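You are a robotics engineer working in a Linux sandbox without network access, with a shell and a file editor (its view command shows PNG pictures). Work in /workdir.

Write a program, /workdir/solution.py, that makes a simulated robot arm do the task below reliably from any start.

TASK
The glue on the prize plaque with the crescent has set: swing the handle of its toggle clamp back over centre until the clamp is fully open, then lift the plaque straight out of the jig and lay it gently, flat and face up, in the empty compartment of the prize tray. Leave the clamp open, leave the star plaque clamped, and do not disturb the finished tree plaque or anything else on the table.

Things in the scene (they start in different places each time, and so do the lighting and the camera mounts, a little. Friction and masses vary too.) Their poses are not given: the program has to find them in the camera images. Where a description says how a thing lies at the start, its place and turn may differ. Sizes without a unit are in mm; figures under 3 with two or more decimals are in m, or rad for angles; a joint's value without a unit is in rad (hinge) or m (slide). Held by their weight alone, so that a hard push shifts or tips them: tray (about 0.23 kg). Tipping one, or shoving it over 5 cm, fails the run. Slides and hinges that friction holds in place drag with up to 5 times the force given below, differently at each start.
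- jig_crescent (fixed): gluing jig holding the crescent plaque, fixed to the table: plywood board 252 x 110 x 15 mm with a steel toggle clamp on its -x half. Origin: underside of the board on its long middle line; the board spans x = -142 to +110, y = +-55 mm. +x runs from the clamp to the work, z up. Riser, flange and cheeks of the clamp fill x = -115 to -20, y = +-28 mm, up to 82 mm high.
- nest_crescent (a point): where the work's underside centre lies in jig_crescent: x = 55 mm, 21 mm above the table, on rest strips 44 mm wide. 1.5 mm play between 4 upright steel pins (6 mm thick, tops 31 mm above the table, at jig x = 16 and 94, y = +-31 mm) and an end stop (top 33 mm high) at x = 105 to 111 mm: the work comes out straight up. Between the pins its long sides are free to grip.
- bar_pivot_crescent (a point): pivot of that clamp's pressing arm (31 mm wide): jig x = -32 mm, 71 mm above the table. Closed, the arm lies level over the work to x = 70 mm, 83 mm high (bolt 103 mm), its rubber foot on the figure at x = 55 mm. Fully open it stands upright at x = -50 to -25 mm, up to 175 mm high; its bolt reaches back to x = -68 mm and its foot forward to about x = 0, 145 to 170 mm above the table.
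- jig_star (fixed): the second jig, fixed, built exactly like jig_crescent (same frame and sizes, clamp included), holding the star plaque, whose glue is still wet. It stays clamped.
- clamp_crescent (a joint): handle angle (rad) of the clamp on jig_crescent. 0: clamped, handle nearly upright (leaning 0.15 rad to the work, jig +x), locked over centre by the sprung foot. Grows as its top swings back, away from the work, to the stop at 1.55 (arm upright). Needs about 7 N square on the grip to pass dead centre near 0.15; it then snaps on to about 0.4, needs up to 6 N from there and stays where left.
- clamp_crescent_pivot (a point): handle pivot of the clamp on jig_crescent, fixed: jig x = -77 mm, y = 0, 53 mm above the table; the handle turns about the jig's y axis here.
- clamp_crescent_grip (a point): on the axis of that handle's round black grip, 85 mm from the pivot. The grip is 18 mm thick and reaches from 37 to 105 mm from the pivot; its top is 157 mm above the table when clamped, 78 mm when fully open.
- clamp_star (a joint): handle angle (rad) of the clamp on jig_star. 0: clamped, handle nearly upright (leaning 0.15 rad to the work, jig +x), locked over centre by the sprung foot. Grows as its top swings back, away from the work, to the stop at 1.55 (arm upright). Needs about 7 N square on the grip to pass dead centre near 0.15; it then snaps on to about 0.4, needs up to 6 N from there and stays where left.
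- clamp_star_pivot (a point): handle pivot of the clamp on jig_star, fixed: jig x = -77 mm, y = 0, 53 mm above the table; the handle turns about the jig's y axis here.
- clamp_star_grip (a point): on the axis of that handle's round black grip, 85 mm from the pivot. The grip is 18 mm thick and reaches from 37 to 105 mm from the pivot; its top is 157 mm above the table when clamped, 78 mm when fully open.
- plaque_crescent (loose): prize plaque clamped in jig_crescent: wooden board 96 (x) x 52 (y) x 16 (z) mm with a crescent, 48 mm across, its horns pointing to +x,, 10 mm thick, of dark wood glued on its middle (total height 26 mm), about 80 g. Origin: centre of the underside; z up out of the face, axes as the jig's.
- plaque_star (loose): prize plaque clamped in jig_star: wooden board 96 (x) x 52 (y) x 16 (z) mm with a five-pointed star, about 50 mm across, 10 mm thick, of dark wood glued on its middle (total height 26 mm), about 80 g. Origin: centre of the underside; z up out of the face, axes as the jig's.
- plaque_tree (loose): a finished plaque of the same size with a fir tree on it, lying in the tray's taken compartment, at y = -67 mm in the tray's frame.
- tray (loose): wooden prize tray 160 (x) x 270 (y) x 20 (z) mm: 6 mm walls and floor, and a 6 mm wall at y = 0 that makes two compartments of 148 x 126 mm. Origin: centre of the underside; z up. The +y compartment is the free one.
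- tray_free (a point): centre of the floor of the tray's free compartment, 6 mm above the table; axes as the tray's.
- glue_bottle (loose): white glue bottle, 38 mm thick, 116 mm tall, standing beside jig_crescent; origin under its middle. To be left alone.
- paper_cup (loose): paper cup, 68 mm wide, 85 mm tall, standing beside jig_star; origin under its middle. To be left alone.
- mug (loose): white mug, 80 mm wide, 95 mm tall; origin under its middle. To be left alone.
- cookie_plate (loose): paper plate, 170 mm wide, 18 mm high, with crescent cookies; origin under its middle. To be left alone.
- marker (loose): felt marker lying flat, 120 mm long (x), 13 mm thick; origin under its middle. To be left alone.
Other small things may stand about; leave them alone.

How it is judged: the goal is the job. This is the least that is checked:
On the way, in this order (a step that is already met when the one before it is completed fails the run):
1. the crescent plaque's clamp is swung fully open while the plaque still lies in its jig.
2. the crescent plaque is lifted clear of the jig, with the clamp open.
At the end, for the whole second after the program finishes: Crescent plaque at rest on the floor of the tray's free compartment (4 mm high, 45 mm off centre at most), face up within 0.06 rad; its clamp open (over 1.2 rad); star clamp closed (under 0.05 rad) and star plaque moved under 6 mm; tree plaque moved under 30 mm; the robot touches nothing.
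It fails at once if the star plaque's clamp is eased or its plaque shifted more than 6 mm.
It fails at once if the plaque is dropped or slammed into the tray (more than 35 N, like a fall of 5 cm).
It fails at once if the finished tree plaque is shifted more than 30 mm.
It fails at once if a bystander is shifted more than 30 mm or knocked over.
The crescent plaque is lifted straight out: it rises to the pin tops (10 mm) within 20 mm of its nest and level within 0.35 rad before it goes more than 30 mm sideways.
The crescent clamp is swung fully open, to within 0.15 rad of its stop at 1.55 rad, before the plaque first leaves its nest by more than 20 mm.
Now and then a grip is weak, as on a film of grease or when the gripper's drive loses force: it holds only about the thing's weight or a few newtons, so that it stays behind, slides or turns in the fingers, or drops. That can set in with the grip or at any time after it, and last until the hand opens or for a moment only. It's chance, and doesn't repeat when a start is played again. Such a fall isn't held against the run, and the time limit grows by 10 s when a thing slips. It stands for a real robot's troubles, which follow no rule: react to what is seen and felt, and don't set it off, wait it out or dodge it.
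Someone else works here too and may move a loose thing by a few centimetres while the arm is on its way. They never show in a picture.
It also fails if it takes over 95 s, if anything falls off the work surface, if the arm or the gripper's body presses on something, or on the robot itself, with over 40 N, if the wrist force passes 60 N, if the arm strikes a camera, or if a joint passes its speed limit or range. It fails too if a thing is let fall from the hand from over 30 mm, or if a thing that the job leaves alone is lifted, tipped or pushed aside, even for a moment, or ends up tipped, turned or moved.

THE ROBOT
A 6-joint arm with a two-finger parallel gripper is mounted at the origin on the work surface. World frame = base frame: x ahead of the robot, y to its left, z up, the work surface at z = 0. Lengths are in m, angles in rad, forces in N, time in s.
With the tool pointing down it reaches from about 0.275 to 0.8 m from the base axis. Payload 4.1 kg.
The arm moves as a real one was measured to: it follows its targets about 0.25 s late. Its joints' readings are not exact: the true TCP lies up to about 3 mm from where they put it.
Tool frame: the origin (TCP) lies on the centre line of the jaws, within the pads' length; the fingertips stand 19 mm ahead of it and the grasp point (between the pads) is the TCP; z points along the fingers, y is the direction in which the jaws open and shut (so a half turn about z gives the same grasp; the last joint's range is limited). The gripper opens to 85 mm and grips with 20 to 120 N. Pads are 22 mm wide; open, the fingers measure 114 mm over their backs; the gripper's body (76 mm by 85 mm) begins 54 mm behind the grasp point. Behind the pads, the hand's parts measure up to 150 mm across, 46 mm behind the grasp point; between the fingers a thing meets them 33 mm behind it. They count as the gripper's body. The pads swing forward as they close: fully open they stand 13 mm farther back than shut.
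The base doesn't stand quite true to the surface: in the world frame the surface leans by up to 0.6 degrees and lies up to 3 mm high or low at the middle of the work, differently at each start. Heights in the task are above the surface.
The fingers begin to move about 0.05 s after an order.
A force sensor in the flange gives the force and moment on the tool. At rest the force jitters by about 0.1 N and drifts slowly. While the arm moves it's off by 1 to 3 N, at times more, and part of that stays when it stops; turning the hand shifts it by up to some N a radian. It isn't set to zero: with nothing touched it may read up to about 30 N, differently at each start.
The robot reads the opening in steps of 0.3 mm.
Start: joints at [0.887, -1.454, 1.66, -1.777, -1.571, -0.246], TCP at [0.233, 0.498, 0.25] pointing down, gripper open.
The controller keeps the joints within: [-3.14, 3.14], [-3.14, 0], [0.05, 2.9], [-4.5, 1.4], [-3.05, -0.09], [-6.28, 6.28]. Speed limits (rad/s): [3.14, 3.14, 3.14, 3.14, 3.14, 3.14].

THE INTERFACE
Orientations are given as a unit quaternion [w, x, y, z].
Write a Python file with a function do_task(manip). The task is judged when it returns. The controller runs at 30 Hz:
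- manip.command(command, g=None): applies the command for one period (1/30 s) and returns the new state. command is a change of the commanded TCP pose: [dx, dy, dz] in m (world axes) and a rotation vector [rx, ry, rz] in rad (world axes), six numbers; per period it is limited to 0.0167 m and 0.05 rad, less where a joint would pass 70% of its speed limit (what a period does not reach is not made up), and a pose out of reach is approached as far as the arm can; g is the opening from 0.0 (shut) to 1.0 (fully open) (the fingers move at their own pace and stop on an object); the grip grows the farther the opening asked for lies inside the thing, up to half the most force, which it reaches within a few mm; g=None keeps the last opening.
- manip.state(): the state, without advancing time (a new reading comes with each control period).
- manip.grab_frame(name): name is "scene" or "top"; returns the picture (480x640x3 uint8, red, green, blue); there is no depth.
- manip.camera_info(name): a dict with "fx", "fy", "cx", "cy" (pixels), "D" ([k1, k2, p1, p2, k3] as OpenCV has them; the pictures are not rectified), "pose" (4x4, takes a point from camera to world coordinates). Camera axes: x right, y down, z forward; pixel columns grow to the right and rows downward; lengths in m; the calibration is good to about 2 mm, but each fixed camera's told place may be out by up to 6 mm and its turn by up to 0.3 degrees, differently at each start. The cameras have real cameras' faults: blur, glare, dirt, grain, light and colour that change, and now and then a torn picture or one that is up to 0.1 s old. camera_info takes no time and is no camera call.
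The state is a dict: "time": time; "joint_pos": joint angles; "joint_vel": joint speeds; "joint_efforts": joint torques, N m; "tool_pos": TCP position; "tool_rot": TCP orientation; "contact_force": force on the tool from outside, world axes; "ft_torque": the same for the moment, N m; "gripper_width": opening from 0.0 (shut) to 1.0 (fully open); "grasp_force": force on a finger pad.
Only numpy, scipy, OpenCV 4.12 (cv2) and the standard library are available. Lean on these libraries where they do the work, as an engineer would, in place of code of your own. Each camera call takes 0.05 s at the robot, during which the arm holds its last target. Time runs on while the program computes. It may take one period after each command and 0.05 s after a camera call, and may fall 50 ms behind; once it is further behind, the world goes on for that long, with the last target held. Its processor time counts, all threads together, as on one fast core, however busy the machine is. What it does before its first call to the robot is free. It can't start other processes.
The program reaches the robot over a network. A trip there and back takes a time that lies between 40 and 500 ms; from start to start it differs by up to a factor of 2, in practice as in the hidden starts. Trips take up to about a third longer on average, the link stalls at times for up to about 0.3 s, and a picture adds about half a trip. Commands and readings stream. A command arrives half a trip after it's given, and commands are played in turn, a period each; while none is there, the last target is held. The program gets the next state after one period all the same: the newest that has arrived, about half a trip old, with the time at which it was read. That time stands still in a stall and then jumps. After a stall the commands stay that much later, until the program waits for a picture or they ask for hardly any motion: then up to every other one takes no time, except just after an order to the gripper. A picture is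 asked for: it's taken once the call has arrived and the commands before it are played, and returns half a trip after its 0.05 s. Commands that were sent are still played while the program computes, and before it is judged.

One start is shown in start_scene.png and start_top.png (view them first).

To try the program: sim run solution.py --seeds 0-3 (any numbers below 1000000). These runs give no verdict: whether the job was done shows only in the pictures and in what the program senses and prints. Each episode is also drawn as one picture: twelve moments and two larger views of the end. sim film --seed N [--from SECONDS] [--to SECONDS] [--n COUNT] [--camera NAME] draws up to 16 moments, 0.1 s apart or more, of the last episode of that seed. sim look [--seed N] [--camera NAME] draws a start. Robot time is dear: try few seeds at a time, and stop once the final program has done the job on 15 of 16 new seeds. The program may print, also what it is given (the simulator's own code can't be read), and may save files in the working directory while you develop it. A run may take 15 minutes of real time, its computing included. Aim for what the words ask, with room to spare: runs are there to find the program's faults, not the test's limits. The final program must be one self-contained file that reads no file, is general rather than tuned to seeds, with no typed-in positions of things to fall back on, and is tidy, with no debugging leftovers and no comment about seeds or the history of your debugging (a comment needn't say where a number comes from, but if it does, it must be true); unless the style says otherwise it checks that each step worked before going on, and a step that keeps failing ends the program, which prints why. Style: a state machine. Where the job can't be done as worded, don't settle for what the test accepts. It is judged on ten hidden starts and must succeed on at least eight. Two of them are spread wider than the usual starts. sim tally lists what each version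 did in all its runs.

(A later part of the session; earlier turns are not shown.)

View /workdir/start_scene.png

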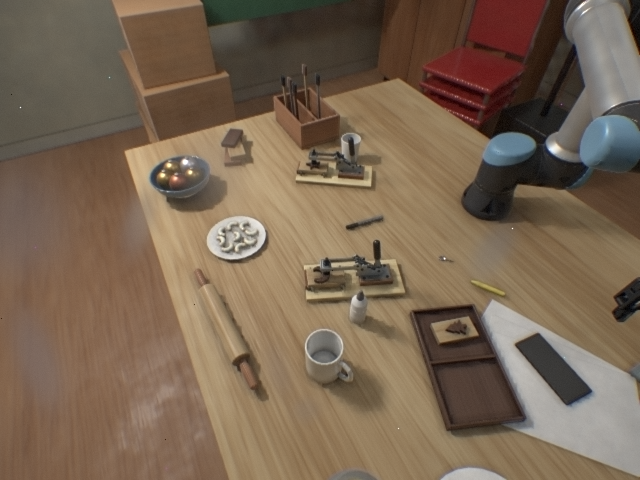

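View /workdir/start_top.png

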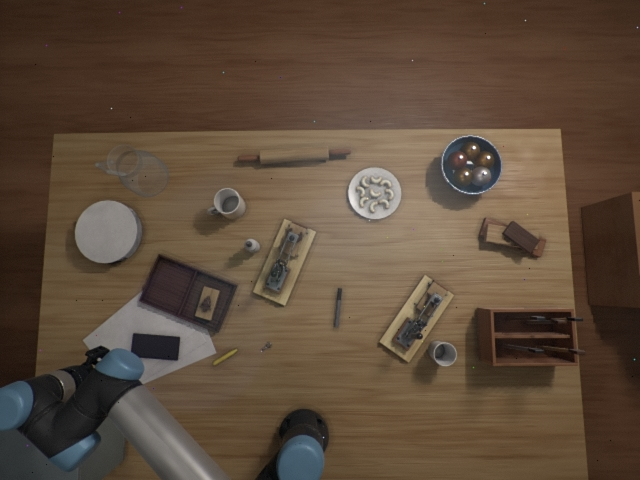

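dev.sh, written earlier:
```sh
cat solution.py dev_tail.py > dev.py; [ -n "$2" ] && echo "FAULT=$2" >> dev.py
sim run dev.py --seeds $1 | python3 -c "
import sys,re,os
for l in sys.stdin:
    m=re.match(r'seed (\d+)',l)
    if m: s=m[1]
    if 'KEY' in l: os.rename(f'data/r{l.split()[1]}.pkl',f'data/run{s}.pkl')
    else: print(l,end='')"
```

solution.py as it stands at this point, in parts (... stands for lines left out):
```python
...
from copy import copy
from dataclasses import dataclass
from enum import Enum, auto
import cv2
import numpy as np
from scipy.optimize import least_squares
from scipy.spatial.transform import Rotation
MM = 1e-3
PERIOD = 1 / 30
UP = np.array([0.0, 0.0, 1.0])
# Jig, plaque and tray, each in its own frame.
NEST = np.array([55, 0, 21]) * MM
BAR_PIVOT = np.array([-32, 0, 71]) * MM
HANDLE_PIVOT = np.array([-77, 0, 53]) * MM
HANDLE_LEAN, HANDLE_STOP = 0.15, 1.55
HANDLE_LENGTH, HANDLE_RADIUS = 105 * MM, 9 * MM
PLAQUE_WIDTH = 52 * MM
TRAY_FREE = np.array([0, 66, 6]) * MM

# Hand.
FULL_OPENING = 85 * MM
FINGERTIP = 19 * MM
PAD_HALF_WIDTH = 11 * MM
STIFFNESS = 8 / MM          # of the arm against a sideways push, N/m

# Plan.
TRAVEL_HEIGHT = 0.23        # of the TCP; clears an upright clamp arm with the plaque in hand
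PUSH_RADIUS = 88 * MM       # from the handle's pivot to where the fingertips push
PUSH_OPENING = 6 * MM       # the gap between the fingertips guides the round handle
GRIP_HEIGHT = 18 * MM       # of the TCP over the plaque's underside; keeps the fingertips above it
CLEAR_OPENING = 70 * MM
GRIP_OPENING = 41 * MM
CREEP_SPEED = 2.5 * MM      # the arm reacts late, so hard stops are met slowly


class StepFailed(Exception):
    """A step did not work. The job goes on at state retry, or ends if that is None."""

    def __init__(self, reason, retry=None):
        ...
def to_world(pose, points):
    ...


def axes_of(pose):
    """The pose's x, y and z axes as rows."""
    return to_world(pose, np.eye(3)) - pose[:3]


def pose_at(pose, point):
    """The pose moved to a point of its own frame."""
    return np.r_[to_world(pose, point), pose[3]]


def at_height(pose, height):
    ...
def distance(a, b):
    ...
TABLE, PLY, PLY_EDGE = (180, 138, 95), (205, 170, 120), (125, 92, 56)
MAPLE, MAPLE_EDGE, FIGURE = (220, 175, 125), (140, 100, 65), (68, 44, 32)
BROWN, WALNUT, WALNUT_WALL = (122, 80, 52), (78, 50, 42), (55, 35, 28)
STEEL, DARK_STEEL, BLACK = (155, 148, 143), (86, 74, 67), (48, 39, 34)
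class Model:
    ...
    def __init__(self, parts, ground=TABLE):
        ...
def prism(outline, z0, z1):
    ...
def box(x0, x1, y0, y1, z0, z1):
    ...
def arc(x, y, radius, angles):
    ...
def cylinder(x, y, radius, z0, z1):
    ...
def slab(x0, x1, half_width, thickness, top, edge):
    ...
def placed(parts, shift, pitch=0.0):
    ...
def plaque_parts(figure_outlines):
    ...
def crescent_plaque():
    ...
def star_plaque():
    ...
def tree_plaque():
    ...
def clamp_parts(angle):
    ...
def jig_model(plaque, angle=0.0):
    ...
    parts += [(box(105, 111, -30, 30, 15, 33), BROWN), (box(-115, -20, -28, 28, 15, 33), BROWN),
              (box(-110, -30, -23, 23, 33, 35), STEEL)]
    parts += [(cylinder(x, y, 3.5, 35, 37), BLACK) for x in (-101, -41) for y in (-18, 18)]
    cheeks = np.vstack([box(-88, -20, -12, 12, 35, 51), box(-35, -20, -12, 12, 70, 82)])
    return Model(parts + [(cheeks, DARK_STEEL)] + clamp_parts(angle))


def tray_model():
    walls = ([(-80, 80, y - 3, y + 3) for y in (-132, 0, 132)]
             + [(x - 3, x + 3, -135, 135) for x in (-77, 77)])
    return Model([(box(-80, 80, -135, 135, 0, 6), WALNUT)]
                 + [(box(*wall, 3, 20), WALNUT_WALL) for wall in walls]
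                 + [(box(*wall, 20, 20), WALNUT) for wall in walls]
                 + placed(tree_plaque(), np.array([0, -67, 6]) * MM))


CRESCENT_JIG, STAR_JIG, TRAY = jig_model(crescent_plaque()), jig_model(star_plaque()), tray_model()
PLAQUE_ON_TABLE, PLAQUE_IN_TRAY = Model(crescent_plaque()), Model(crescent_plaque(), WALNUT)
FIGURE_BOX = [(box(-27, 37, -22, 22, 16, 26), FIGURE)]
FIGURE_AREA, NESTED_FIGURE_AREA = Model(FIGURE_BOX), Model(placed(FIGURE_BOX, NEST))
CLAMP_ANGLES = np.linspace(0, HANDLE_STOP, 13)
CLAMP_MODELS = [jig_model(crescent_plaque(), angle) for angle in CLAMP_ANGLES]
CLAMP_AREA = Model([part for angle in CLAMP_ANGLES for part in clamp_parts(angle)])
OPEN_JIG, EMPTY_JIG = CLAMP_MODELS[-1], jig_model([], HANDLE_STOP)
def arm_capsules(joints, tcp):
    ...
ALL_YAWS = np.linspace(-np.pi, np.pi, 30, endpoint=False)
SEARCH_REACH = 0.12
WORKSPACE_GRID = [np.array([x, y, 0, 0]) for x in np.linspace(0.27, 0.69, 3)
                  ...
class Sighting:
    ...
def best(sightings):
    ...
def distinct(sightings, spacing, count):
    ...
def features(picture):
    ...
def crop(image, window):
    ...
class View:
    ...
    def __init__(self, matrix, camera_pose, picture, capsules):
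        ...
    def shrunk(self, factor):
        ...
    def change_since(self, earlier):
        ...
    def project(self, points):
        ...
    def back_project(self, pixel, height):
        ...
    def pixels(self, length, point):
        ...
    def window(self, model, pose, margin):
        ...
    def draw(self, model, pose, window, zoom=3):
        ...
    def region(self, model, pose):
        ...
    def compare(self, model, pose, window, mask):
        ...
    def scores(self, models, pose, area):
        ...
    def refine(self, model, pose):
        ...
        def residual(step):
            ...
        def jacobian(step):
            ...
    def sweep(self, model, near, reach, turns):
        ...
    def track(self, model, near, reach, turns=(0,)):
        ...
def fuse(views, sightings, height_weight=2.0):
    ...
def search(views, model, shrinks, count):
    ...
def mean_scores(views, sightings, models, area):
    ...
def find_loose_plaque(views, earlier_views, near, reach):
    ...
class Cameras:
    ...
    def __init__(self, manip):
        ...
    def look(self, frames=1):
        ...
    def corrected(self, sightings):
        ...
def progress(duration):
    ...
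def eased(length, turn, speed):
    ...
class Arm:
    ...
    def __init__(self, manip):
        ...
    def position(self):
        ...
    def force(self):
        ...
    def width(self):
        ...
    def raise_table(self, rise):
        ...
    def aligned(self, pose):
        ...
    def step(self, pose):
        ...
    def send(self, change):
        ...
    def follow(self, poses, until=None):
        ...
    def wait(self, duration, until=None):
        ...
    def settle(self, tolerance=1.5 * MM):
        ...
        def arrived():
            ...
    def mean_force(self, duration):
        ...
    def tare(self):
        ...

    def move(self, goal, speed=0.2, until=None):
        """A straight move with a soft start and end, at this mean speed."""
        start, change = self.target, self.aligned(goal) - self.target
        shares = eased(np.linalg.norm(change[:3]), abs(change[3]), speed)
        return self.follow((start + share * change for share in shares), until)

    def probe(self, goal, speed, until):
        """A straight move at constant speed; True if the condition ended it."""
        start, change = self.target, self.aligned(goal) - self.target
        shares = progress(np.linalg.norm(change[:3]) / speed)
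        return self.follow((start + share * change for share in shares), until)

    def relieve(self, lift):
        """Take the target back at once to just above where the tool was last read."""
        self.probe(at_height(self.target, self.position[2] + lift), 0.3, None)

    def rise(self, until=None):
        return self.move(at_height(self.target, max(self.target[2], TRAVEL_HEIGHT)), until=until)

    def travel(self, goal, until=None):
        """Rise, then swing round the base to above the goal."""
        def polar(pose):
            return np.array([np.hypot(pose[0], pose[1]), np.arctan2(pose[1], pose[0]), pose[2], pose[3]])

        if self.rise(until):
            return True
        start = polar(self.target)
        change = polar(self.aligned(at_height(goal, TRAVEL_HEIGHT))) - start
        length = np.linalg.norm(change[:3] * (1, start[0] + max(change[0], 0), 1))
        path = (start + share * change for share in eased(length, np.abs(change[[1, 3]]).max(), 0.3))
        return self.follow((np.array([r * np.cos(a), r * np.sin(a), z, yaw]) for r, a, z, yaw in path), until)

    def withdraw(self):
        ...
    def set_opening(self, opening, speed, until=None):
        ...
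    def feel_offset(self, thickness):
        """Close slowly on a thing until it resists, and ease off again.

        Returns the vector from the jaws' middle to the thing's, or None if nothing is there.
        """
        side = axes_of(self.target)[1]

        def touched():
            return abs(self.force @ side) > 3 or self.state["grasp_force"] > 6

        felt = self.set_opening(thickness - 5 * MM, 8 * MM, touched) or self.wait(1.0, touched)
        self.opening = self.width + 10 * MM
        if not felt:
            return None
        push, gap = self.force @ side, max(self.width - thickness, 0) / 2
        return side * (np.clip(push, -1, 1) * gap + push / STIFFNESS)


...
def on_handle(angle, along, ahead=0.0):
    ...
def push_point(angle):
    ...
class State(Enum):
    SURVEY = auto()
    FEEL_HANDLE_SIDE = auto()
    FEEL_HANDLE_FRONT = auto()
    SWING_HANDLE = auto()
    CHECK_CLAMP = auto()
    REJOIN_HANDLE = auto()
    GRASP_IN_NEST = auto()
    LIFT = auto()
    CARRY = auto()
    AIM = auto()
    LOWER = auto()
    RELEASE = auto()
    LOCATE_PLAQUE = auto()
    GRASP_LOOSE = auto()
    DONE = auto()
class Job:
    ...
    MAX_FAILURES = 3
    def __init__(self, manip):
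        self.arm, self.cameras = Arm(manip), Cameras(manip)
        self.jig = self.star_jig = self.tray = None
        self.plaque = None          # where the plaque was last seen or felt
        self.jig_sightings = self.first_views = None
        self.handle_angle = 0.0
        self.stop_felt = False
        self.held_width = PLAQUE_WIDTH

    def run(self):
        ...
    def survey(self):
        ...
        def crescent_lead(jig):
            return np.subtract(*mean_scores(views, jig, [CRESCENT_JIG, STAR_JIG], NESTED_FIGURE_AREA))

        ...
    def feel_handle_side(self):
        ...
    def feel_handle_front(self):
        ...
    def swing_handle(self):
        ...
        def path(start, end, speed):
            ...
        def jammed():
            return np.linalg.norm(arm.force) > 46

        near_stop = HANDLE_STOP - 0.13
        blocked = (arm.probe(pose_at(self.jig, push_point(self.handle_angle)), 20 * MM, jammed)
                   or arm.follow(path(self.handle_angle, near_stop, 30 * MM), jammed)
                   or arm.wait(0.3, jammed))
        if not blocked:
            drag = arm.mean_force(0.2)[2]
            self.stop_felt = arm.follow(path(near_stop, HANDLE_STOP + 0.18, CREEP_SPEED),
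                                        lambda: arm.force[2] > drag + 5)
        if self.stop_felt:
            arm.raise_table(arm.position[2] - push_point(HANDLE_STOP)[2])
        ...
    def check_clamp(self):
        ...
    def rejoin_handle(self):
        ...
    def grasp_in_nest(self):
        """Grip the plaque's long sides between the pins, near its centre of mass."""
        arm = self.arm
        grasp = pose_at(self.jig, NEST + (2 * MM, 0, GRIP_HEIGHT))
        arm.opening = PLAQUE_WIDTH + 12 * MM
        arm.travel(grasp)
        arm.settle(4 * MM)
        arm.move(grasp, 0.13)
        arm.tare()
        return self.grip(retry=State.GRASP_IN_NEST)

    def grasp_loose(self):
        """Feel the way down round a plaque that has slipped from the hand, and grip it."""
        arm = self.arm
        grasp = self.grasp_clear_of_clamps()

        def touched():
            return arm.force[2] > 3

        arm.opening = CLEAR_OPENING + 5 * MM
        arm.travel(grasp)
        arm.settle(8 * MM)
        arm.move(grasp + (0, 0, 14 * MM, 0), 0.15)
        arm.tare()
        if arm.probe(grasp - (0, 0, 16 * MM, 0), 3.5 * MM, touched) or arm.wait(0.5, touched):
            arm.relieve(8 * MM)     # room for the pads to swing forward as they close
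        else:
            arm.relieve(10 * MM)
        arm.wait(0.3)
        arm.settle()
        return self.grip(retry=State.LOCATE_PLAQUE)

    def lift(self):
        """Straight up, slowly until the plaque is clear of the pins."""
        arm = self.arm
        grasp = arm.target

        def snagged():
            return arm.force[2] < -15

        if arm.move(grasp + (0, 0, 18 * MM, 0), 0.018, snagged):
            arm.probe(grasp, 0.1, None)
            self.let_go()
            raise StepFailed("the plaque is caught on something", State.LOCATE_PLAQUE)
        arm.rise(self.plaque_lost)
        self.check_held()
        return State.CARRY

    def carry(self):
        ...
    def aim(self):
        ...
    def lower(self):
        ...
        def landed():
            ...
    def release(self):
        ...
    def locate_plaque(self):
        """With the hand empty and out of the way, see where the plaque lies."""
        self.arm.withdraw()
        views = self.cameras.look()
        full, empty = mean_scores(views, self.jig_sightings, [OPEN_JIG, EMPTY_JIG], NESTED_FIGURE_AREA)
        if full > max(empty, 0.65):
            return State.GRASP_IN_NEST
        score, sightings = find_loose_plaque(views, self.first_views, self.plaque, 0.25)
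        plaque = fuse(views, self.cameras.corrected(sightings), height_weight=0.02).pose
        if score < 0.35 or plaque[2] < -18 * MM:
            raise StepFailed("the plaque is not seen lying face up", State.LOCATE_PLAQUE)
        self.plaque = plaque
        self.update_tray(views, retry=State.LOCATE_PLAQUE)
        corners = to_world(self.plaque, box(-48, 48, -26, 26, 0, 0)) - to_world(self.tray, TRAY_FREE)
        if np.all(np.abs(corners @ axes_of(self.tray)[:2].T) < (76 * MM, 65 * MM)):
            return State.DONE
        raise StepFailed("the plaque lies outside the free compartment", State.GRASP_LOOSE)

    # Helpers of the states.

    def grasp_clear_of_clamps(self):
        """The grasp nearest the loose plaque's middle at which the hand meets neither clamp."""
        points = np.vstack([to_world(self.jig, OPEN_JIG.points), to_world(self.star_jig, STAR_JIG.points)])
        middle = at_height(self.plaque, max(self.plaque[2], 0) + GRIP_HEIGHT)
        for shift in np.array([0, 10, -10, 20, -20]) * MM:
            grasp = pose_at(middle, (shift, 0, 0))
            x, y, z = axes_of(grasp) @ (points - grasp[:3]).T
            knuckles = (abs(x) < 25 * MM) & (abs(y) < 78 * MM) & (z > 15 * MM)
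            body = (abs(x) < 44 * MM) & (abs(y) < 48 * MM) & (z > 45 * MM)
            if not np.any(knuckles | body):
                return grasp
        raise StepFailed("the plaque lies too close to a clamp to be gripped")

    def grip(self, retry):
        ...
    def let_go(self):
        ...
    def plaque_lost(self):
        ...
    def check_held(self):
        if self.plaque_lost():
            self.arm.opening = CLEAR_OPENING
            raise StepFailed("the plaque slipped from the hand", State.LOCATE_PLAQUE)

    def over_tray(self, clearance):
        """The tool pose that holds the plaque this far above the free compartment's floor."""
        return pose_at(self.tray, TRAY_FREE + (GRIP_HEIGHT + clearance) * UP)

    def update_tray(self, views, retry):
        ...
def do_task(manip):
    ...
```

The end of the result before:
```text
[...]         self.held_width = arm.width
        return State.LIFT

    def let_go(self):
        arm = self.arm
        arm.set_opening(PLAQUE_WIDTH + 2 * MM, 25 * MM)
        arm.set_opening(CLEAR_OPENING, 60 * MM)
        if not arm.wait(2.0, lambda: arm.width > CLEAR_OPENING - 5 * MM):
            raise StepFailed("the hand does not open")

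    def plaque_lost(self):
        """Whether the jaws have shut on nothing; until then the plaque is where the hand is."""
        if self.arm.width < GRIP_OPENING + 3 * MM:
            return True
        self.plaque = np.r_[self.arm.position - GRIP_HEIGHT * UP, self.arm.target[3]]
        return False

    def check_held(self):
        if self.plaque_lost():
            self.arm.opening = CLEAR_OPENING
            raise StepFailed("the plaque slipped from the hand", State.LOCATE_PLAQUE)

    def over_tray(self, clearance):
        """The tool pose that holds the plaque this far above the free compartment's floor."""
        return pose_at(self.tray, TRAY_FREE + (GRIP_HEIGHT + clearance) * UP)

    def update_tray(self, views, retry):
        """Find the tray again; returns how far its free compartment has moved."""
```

```bash
cd /workdir; python3 - <<'E'
s=open('solution.py').read()
def rep(a,b):
    global s
    assert s.count(a)==1,(s.count(a),a); s=s.replace(a,b)
def blk(a,b,new):
    global s
    i=s.index(a); j=s.index(b,i); s=s[:i]+new+s[j:]
rep('"""Straight up, slowly until the plaque is clear of the pins."""','"""Slowly straight up out of the pins, then on up, veering away from the clamp\'s raised foot."""')
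rep('''        arm.rise(self.plaque_lost)
''','''        bar = pose_at(self.jig, BAR_PIVOT)
        gap = distance(grasp, bar)
        veer = (grasp - bar) * (1, 1, 0, 0) / gap * 2 * max(102 * MM - gap, 0)
        arm.move(at_height(grasp + veer, TRAVEL_HEIGHT), until=self.plaque_lost)
''')
blk('    def grasp_clear_of_clamps','    def grip(','''    def free_grasp(self):
        """The grasp nearest the loose plaque's middle that is clear of the clamps and the tray's rim."""
        clamps = np.vstack([to_world(self.jig, OPEN_JIG.points), to_world(self.star_jig, STAR_JIG.points)])
        middle = at_height(self.plaque, max(self.plaque[2], 0) + GRIP_HEIGHT)

        def meets_clamp(grasp):
            x, y, z = to_local(grasp, clamps).T
            knuckles = (abs(x) < 25 * MM) & (abs(y) < 78 * MM) & (z > 15 * MM)
            body = (abs(x) < 44 * MM) & (abs(y) < 48 * MM) & (z > 45 * MM)
            return np.any(knuckles | body)

        def rim_under_fingers(grasp):
            x, y, _ = abs(to_local(grasp, to_world(self.tray, TRAY_RIM))).T
            return np.sum((x < 18 * MM) & (y > 26 * MM) & (y < 54 * MM))

        grasps = [pose_at(middle, (shift * MM, 0, 0)) for shift in (0, 10, -10, 20, -20, 28, -28)]
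        grasps = [grasp for grasp in grasps if not meets_clamp(grasp)]
        if not grasps:
            raise StepFailed("the plaque lies too close to a clamp to be gripped")
        return min(grasps, key=rim_under_fingers)

''')
rep('''        grasp = self.grasp_clear_of_clamps()
''','''        grasp = self.free_grasp()
        self.overhang = to_local(arm.aligned(grasp), self.plaque[:3])[0]
''')
rep('''        arm.opening = PLAQUE_WIDTH + 12 * MM
''','''        self.overhang = 0.0
        arm.opening = PLAQUE_WIDTH + 12 * MM
''')
rep('''        self.held_width = PLAQUE_WIDTH
''','''        self.held_width = PLAQUE_WIDTH
        self.overhang = 0.0         # of the held plaque's middle along the tool's x axis
''')
rep('''        return pose_at(self.tray, TRAY_FREE + (GRIP_HEIGHT + clearance) * UP)
''','''        centred = self.arm.aligned(pose_at(self.tray, TRAY_FREE))
        return pose_at(centred, (-self.overhang, 0, GRIP_HEIGHT + clearance))
''')
rep('''def pose_at(''','''def to_local(pose, points):
    return (points - pose[:3]) @ axes_of(pose).T


def pose_at(''')
rep('''        corners = to_world(self.plaque, box(-48, 48, -26, 26, 0, 0)) - to_world(self.tray, TRAY_FREE)
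        if np.all(np.abs(corners @ axes_of(self.tray)[:2].T) < (76 * MM, 65 * MM)):''','''        outline = to_local(self.tray, to_world(self.plaque, PLAQUE_IN_TRAY.points)) - TRAY_FREE
        if np.all(np.abs(outline[:, :2]) < COMPARTMENT_SIZE / 2):''')
rep('''TRAY_FREE = np.array([0, 66, 6]) * MM
''','''TRAY_FREE = np.array([0, 66, 6]) * MM
COMPARTMENT_SIZE = np.array([148, 126]) * MM
''')
blk('def tray_model','CRESCENT_JIG, STAR','''TRAY_WALLS = ([(-80, 80, y - 3, y + 3) for y in (-132, 0, 132)]
              + [(x - 3, x + 3, -135, 135) for x in (-77, 77)])
TRAY_RIM = np.vstack([np.linspace((x0, y0, 20), (x1, y1, 20), 60) for x0, x1, y0, y1 in TRAY_WALLS]) * MM
TRAY = Model([(box(-80, 80, -135, 135, 0, 6), WALNUT)]
             + [(box(*wall, 3, 20), WALNUT_WALL) for wall in TRAY_WALLS]
             + [(box(*wall, 20, 20), WALNUT) for wall in TRAY_WALLS]
             + placed(tree_plaque(), np.array([0, -67, 6]) * MM))
''')
rep('CRESCENT_JIG, STAR_JIG, TRAY = jig_model(crescent_plaque()), jig_model(star_plaque()), tray_model()','CRESCENT_JIG, STAR_JIG = jig_model(crescent_plaque()), jig_model(star_plaque())')
rep('''        if not felt:
''','''        if not felt and self.width < thickness - 3 * MM:
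''')
open('solution.py','w').write(s)
E
bash dev.sh 14 "('carry',32,6)";bash dev.sh 18 "('carry',3,6)"
```

```text
seed 14: ran (79.68 s, 7.04 s of it while the program computed)
  peaks (forces smoothed over 0.04 s; joint_speed as a share of its limit): {'wrist_N': 29.46, 'joint_speed': 0.35}
  printed:
    CARRY: the plaque slipped from the hand; going on with LOCATE_PLAQUE.
    LOCATE_PLAQUE: the plaque lies outside the free compartment; going on with GRASP_LOOSE.
    Done: the clamp is open and the crescent plaque lies in the tray.
    survey 6.1(0N), feel_handle_side 14.0(4N), feel_handle_front 17.8(12N), swing_handle 29.1(23N), [0.245 0.411 0.53  0.665], check_clamp 31.6(30N), grasp_in_nest 38.7(9N), lift 40.6(8N), carry 42.2(3N), [-0.11   0.039], plq 0.64 [ 0.58  -0.233 -0.001 -0.67 ], traymove 0.2, locate_plaque 45.6(4N), grasp_loose 60.5(22N), lift 62.5(6N), carry 64.1(2N), traymove 0.5, aim 66.0(4N), lower 73.0(6N), land 2.7, release 73.9(7N), [-0.103  0.036], plq 0.68 [ 0.584 -0.361  0.009 -0.662], traymove 0.6, locate_plaque 78.2(4N)
    jig [ 0.541 -0.1    0.     0.587] corr [-3.527 -5.57   0.   ] table -3.3 off [2.433 6.578 2.831]
seed 14 drawn, picture: /workdir/pics/film_36_14.png
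1 run
seed 18: ran (83.87 s, 7.58 s of it while the program computed)
  peaks (forces smoothed over 0.04 s; joint_speed as a share of its limit): {'wrist_N': 21.12, 'joint_speed': 0.45}
  printed:
    CARRY: the plaque slipped from the hand; going on with LOCATE_PLAQUE.
    LOCATE_PLAQUE: the plaque lies outside the free compartment; going on with GRASP_LOOSE.
    LOWER: what was felt is not the tray's floor; going on with LOWER.
    Done: the clamp is open and the crescent plaque lies in the tray.
    survey 6.9(0N), feel_handle_side 15.3(5N), feel_handle_front 18.6(13N), swing_handle 29.7(15N), [0.168 0.3   0.46  0.715], check_clamp 32.3(22N), grasp_in_nest 39.1(12N), lift 41.1(7N), carry 41.7(3N), [ 0.244 -0.003], plq 0.75 [ 0.48  -0.381  0.025  0.099], traymove 2.6, locate_plaque 45.2(4N), grasp_loose 61.3(20N), lift 63.2(8N), carry 65.9(4N), traymove 4.1, aim 68.1(4N), lower 75.7(4N), land 3.6, lower 77.3(5N), land 1.8, release 78.2(10N), [-0.072  0.203], plq 0.71 [0.579 0.123 0.009 0.509], traymove 2.6, locate_plaque 82.4(3N)
    jig [ 0.437 -0.357  0.    -0.668] corr [ 1.093 -6.766  0.   ] table -3.2 off [2.316 3.89  3.172]
seed 18 drawn, picture: /workdir/pics/film_37_18.png
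1 run
```

```bash
cd /workdir; python3 - <<'E'
s=open('solution.py').read()
def rep(a,b):
    global s
    assert s.count(a)==1,(s.count(a),a); s=s.replace(a,b)
rep('CLEAR_OPENING = 70 * MM','CLEAR_OPENING = 64 * MM     # frees the plaque and keeps the hand narrow')
rep('GRIP_OPENING = 41 * MM','GRIP_OPENING = 41 * MM      # narrower than plaque and figure, so an empty hand shows')
rep('arm.opening = CLEAR_OPENING + 5 * MM','arm.opening = 75 * MM')
rep('arm.opening = PLAQUE_WIDTH + 12 * MM','arm.opening = CLEAR_OPENING')
rep('def probe(self, goal, speed, until):','def probe(self, goal, speed, until=None):')
s=s.replace(', 0.3, None)',', 0.3)').replace(', 0.1, None)',', 0.1)')
rep('''    def rise(self, until=None):
        return self.move(at_height(self.target, max(self.target[2], TRAVEL_HEIGHT)), until=until)

''','')
rep('if self.rise(until):','if self.move(at_height(self.target, max(self.target[2], TRAVEL_HEIGHT)), until=until):')
open('solution.py','w').write(s)
import ast,re
names=set(re.findall(r'def (\w+)',s))|set(re.findall(r'\b[A-Z][A-Z_]{2,}\b',s))
print('once:',[n for n in names if len(re.findall(r'\b'+n+r'\b',s,re.I))<2], len(s.splitlines()), max(map(len,s.splitlines())))
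E
sim run solution.py --seeds 100-107
```

```text
once: ['do_task', 'INTER_NEAREST'] 951 111
seed 100: ran (58.86 s, 6.28 s of it while the program computed)
  peaks (forces smoothed over 0.04 s; joint_speed as a share of its limit): {'wrist_N': 21.61, 'joint_speed': 0.44}
  printed:
    Done: the clamp is open and the crescent plaque lies in the tray.
seed 101: ran (61.28 s, 6.12 s of it while the program computed)
  peaks (forces smoothed over 0.04 s; joint_speed as a share of its limit): {'wrist_N': 36.69, 'joint_speed': 0.33}
  printed:
    Done: the clamp is open and the crescent plaque lies in the tray.
seed 102: ran (59.09 s, 5.82 s of it while the program computed)
  peaks (forces smoothed over 0.04 s; joint_speed as a share of its limit): {'wrist_N': 32.78, 'joint_speed': 0.36}
  printed:
    Done: the clamp is open and the crescent plaque lies in the tray.
seed 103: ran (59.53 s, 6.22 s of it while the program computed)
  peaks (forces smoothed over 0.04 s; joint_speed as a share of its limit): {'wrist_N': 37.64, 'joint_speed': 0.35}
  printed:
    Done: the clamp is open and the crescent plaque lies in the tray.
seed 104: ran (61.1 s, 6.38 s of it while the program computed)
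  peaks (forces smoothed over 0.04 s; joint_speed as a share of its limit): {'wrist_N': 35.93, 'joint_speed': 0.49}
  printed:
    Done: the clamp is open and the crescent plaque lies in the tray.
seed 105: ran (57.69 s, 6.46 s of it while the program computed)
  peaks (forces smoothed over 0.04 s; joint_speed as a share of its limit): {'wrist_N': 27.65, 'joint_speed': 0.33}
  printed:
    Done: the clamp is open and the crescent plaque lies in the tray.
seed 106: ran (58.86 s, 6.02 s of it while the program computed)
  peaks (forces smoothed over 0.04 s; joint_speed as a share of its limit): {'wrist_N': 24.81, 'joint_speed': 0.36}
  printed:
    Done: the clamp is open and the crescent plaque lies in the tray.
seed 107: ran (68.5 s, 5.82 s of it while the program computed)
  peaks (forces smoothed over 0.04 s; joint_speed as a share of its limit): {'wrist_N': 18.06, 'joint_speed': 0.32}
  printed:
    LIFT: the plaque slipped from the hand; going on with LOCATE_PLAQUE.
    Done: the clamp is open and the crescent plaque lies in the tray.
seed 100 drawn, picture: /workdir/pics/film_45_100.png
seed 101 drawn, picture: /workdir/pics/film_45_101.png
seed 102 drawn, picture: /workdir/pics/film_45_102.png
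seed 103 drawn, picture: /workdir/pics/film_45_103.png
seed 104 drawn, picture: /workdir/pics/film_45_104.png
seed 105 drawn, picture: /workdir/pics/film_45_105.png
seed 106 drawn, picture: /workdir/pics/film_45_106.png
seed 107 drawn, picture: /workdir/pics/film_45_107.png
8 run
```

```bash
cd /workdir; sim run solution.py --seeds 108-115 | grep -v drawn; sim tally | tail -3; python3 - <<'E'
import cv2,glob,numpy as np
for n,r in(('a',range(100,108)),('b',range(108,116))):
    T=[]
    for s in r:
        im=cv2.imread(glob.glob(f'pics/film_*_{s}.png')[0])[675:]
        t=np.hstack([cv2.resize(im[120:340,110:470],(620,380),interpolation=2),cv2.resize(im[100:430,190:520],(380,380),interpolation=2)])
        cv2.putText(t,str(s),(5,22),0,.8,(0,255,255),2);T.append(t)
    cv2.imwrite(f'pics/end_{n}.png',np.vstack([np.hstack(T[i:i+2]) for i in range(0,8,2)]))
E
```

View /workdir/pics/end_a.png

View /workdir/pics/end_b.png

```text
seed 108: ran (59.79 s, 6.04 s of it while the program computed)
  peaks (forces smoothed over 0.04 s; joint_speed as a share of its limit): {'wrist_N': 14.46, 'joint_speed': 0.33}
  printed:
    Done: the clamp is open and the crescent plaque lies in the tray.
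seed 109: ran (58.68 s, 5.97 s of it while the program computed)
  peaks (forces smoothed over 0.04 s; joint_speed as a share of its limit): {'wrist_N': 30.98, 'joint_speed': 0.29}
  printed:
    Done: the clamp is open and the crescent plaque lies in the tray.
seed 110: ran (56.88 s, 5.93 s of it while the program computed)
  peaks (forces smoothed over 0.04 s; joint_speed as a share of its limit): {'wrist_N': 18.09, 'joint_speed': 0.35}
  printed:
    Done: the clamp is open and the crescent plaque lies in the tray.
seed 111: ran (55.87 s, 6.38 s of it while the program computed)
  peaks (forces smoothed over 0.04 s; joint_speed as a share of its limit): {'wrist_N': 21.91, 'joint_speed': 0.27}
  printed:
    Done: the clamp is open and the crescent plaque lies in the tray.
seed 112: ran (60.61 s, 6.03 s of it while the program computed)
  peaks (forces smoothed over 0.04 s; joint_speed as a share of its limit): {'wrist_N': 29.46, 'joint_speed': 0.43}
  printed:
    Done: the clamp is open and the crescent plaque lies in the tray.
seed 113: ran (58.08 s, 5.96 s of it while the program computed)
  peaks (forces smoothed over 0.04 s; joint_speed as a share of its limit): {'wrist_N': 24.53, 'joint_speed': 0.34}
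  printed:
    Done: the clamp is open and the crescent plaque lies in the tray.
seed 114: ran (60.73 s, 6.38 s of it while the program computed)
  peaks (forces smoothed over 0.04 s; joint_speed as a share of its limit): {'wrist_N': 34.11, 'joint_speed': 0.49}
  printed:
    Done: the clamp is open and the crescent plaque lies in the tray.
seed 115: ran (59.33 s, 6.04 s of it while the program computed)
  peaks (forces smoothed over 0.04 s; joint_speed as a share of its limit): {'wrist_N': 33.91, 'joint_speed': 0.36}
  printed:
    Done: the clamp is open and the crescent plaque lies in the tray.
8 run
version 14, dev.py: 1 runs, on seeds 14; peak wrist force 30 N, highest fall 150 mm, largest shift of a thing to be left alone 2 mm
version 15, dev.py: 1 runs, on seeds 18; peak wrist force 21 N, highest fall 128 mm, largest shift of a thing to be left alone 0 mm
version 16, solution.py as it stands: 16 runs, on seeds 100-115; peak wrist force 38 N, highest fall 0 mm, largest shift of a thing to be left alone 0 mm
```

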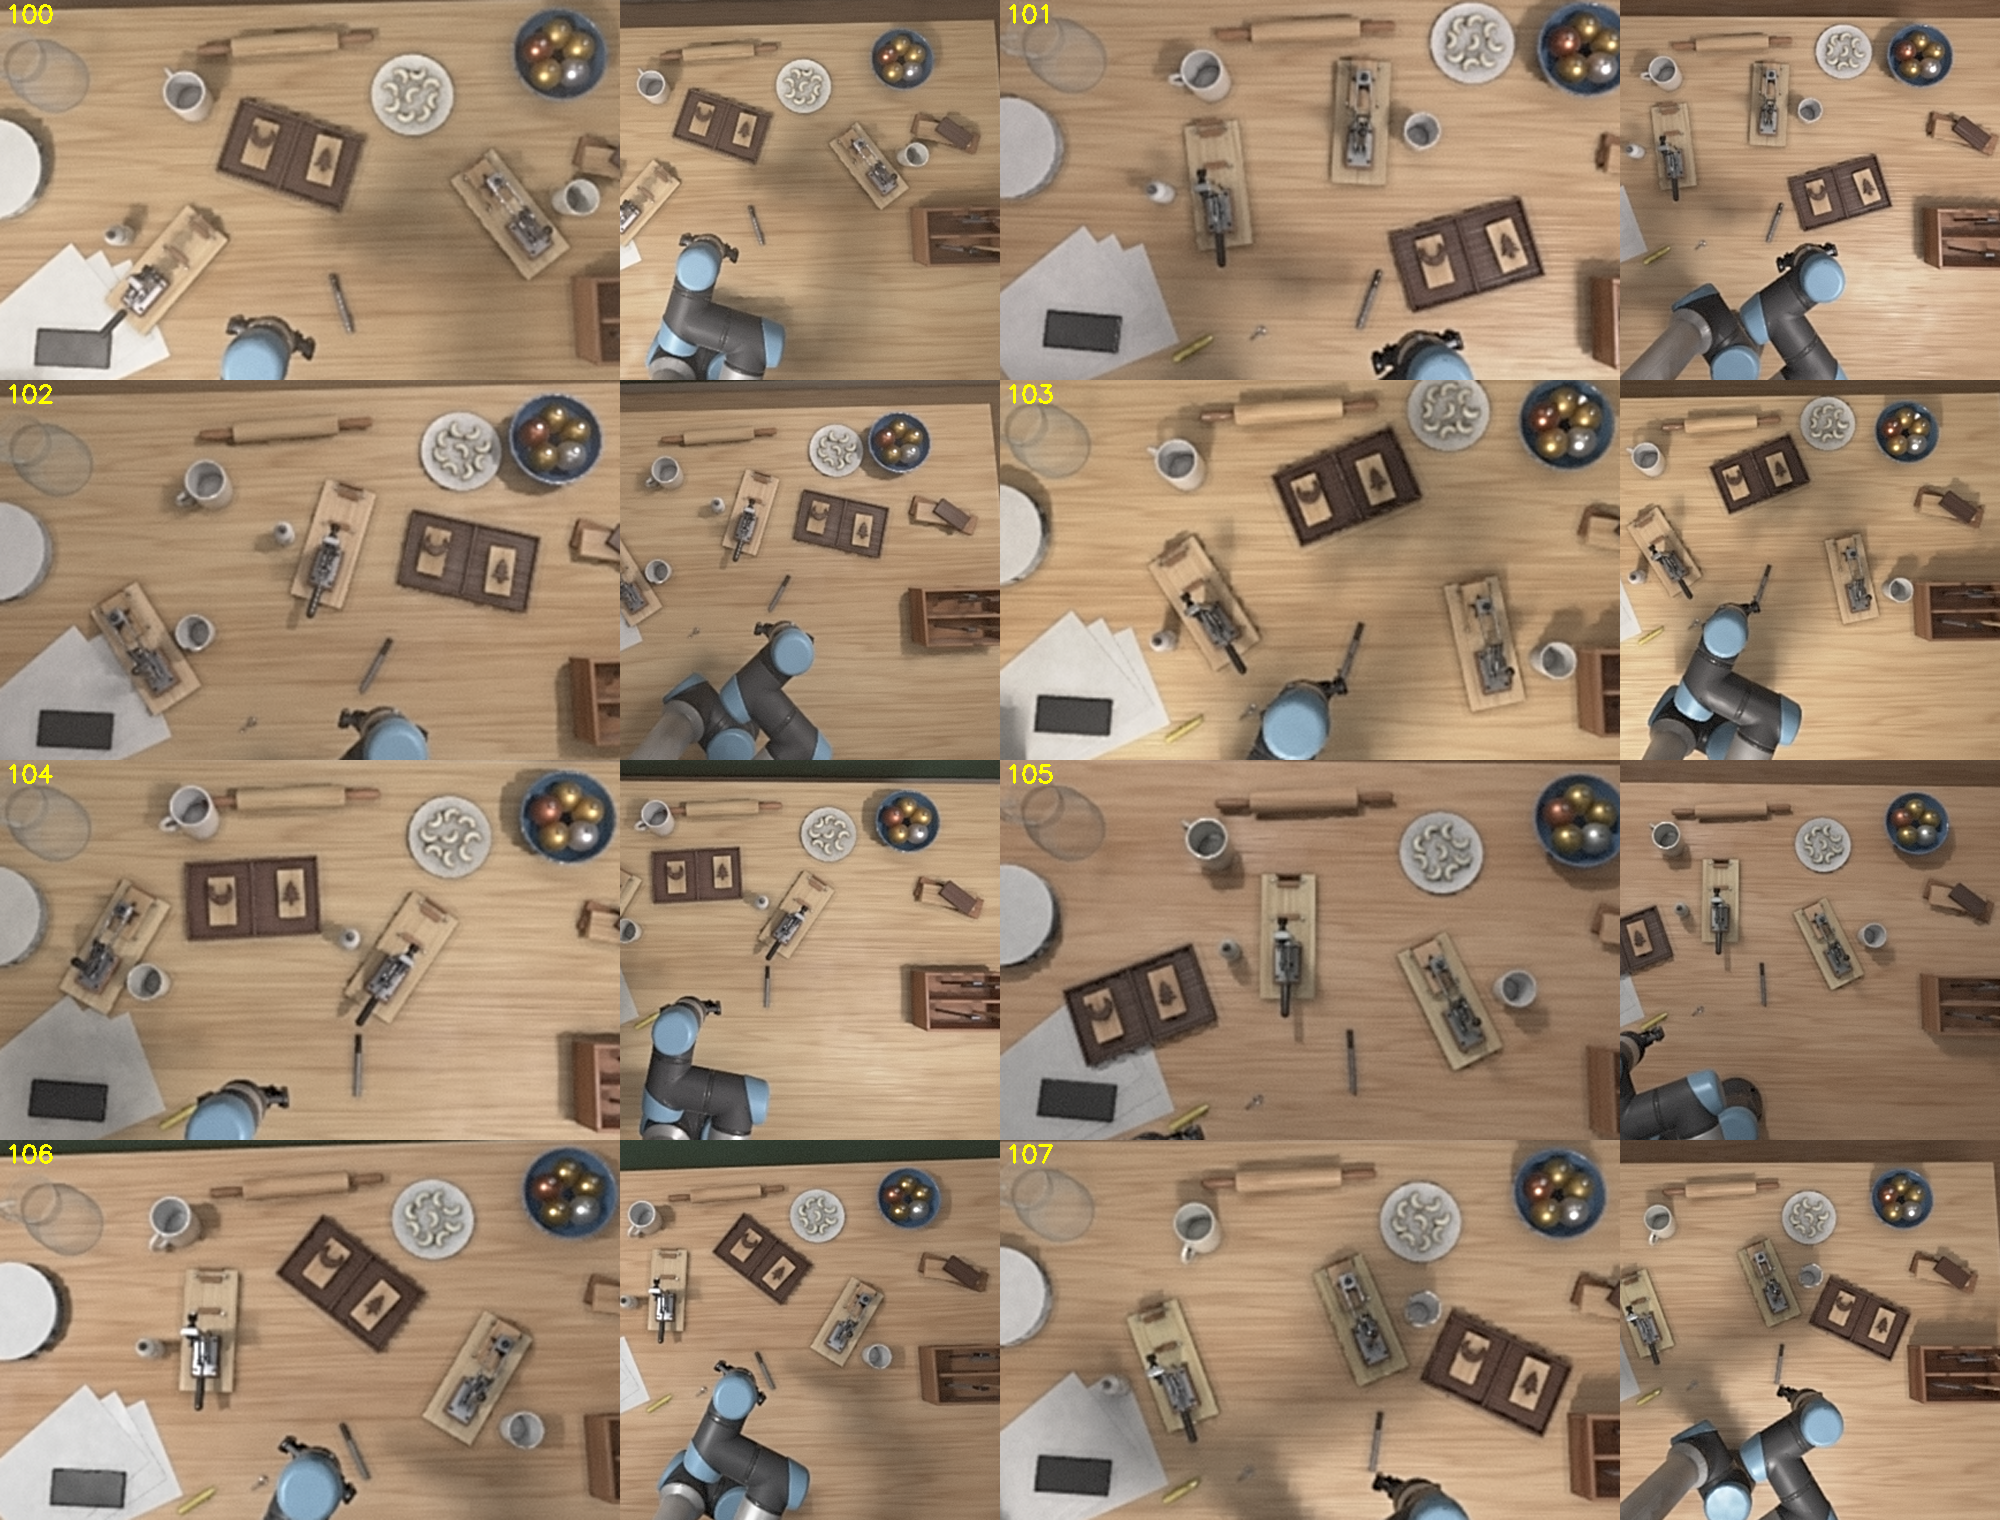

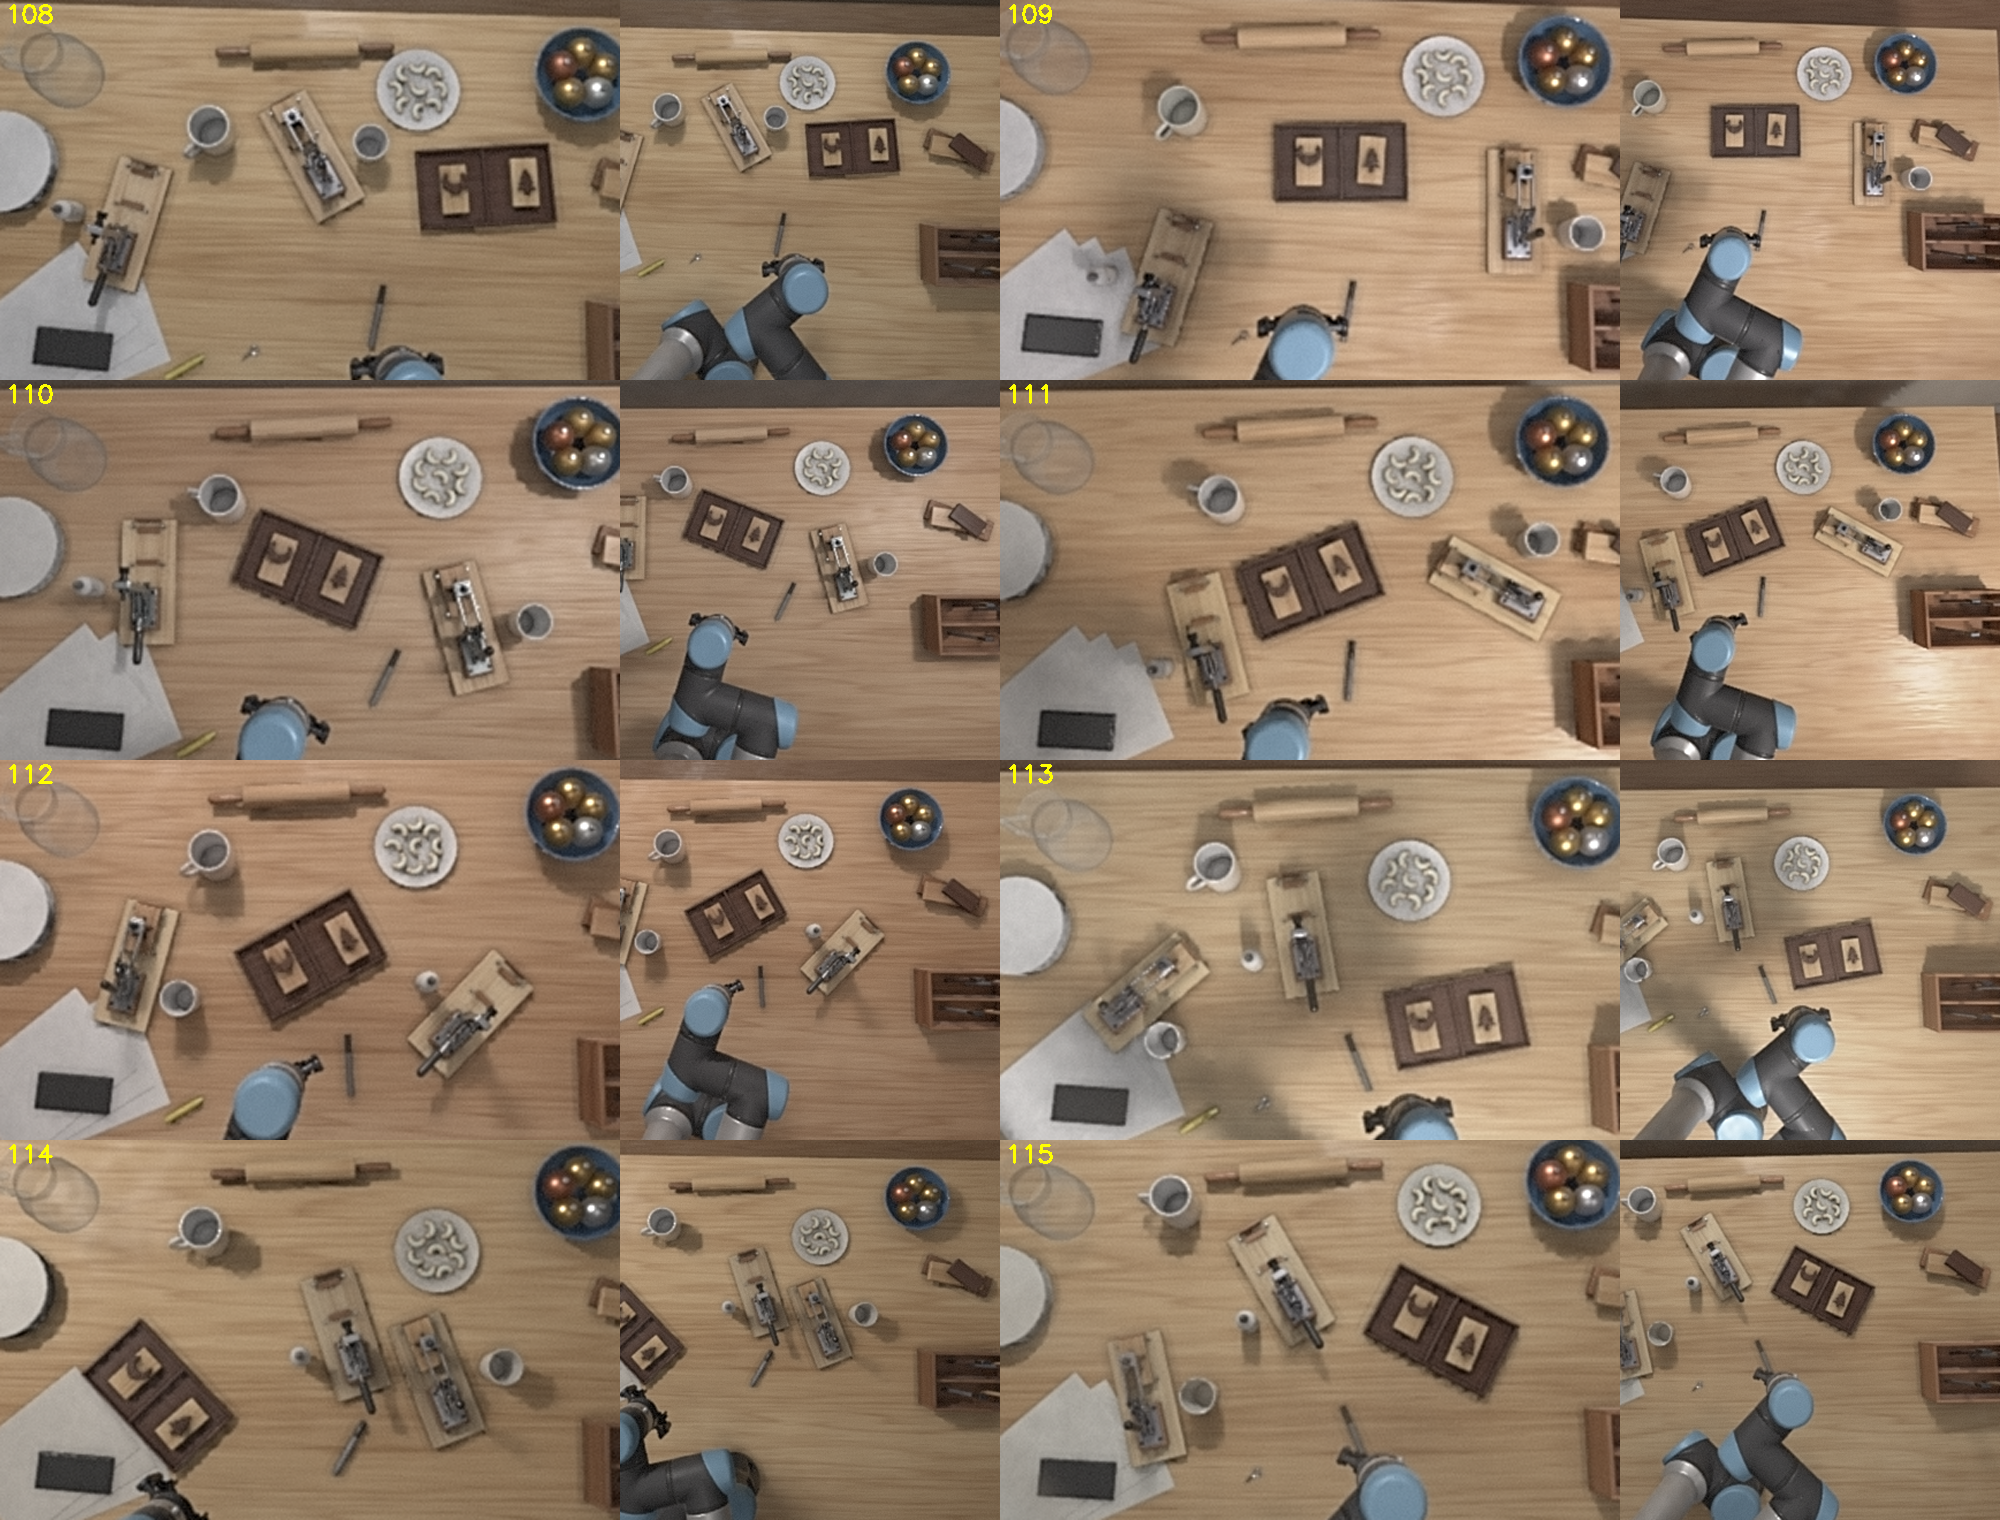

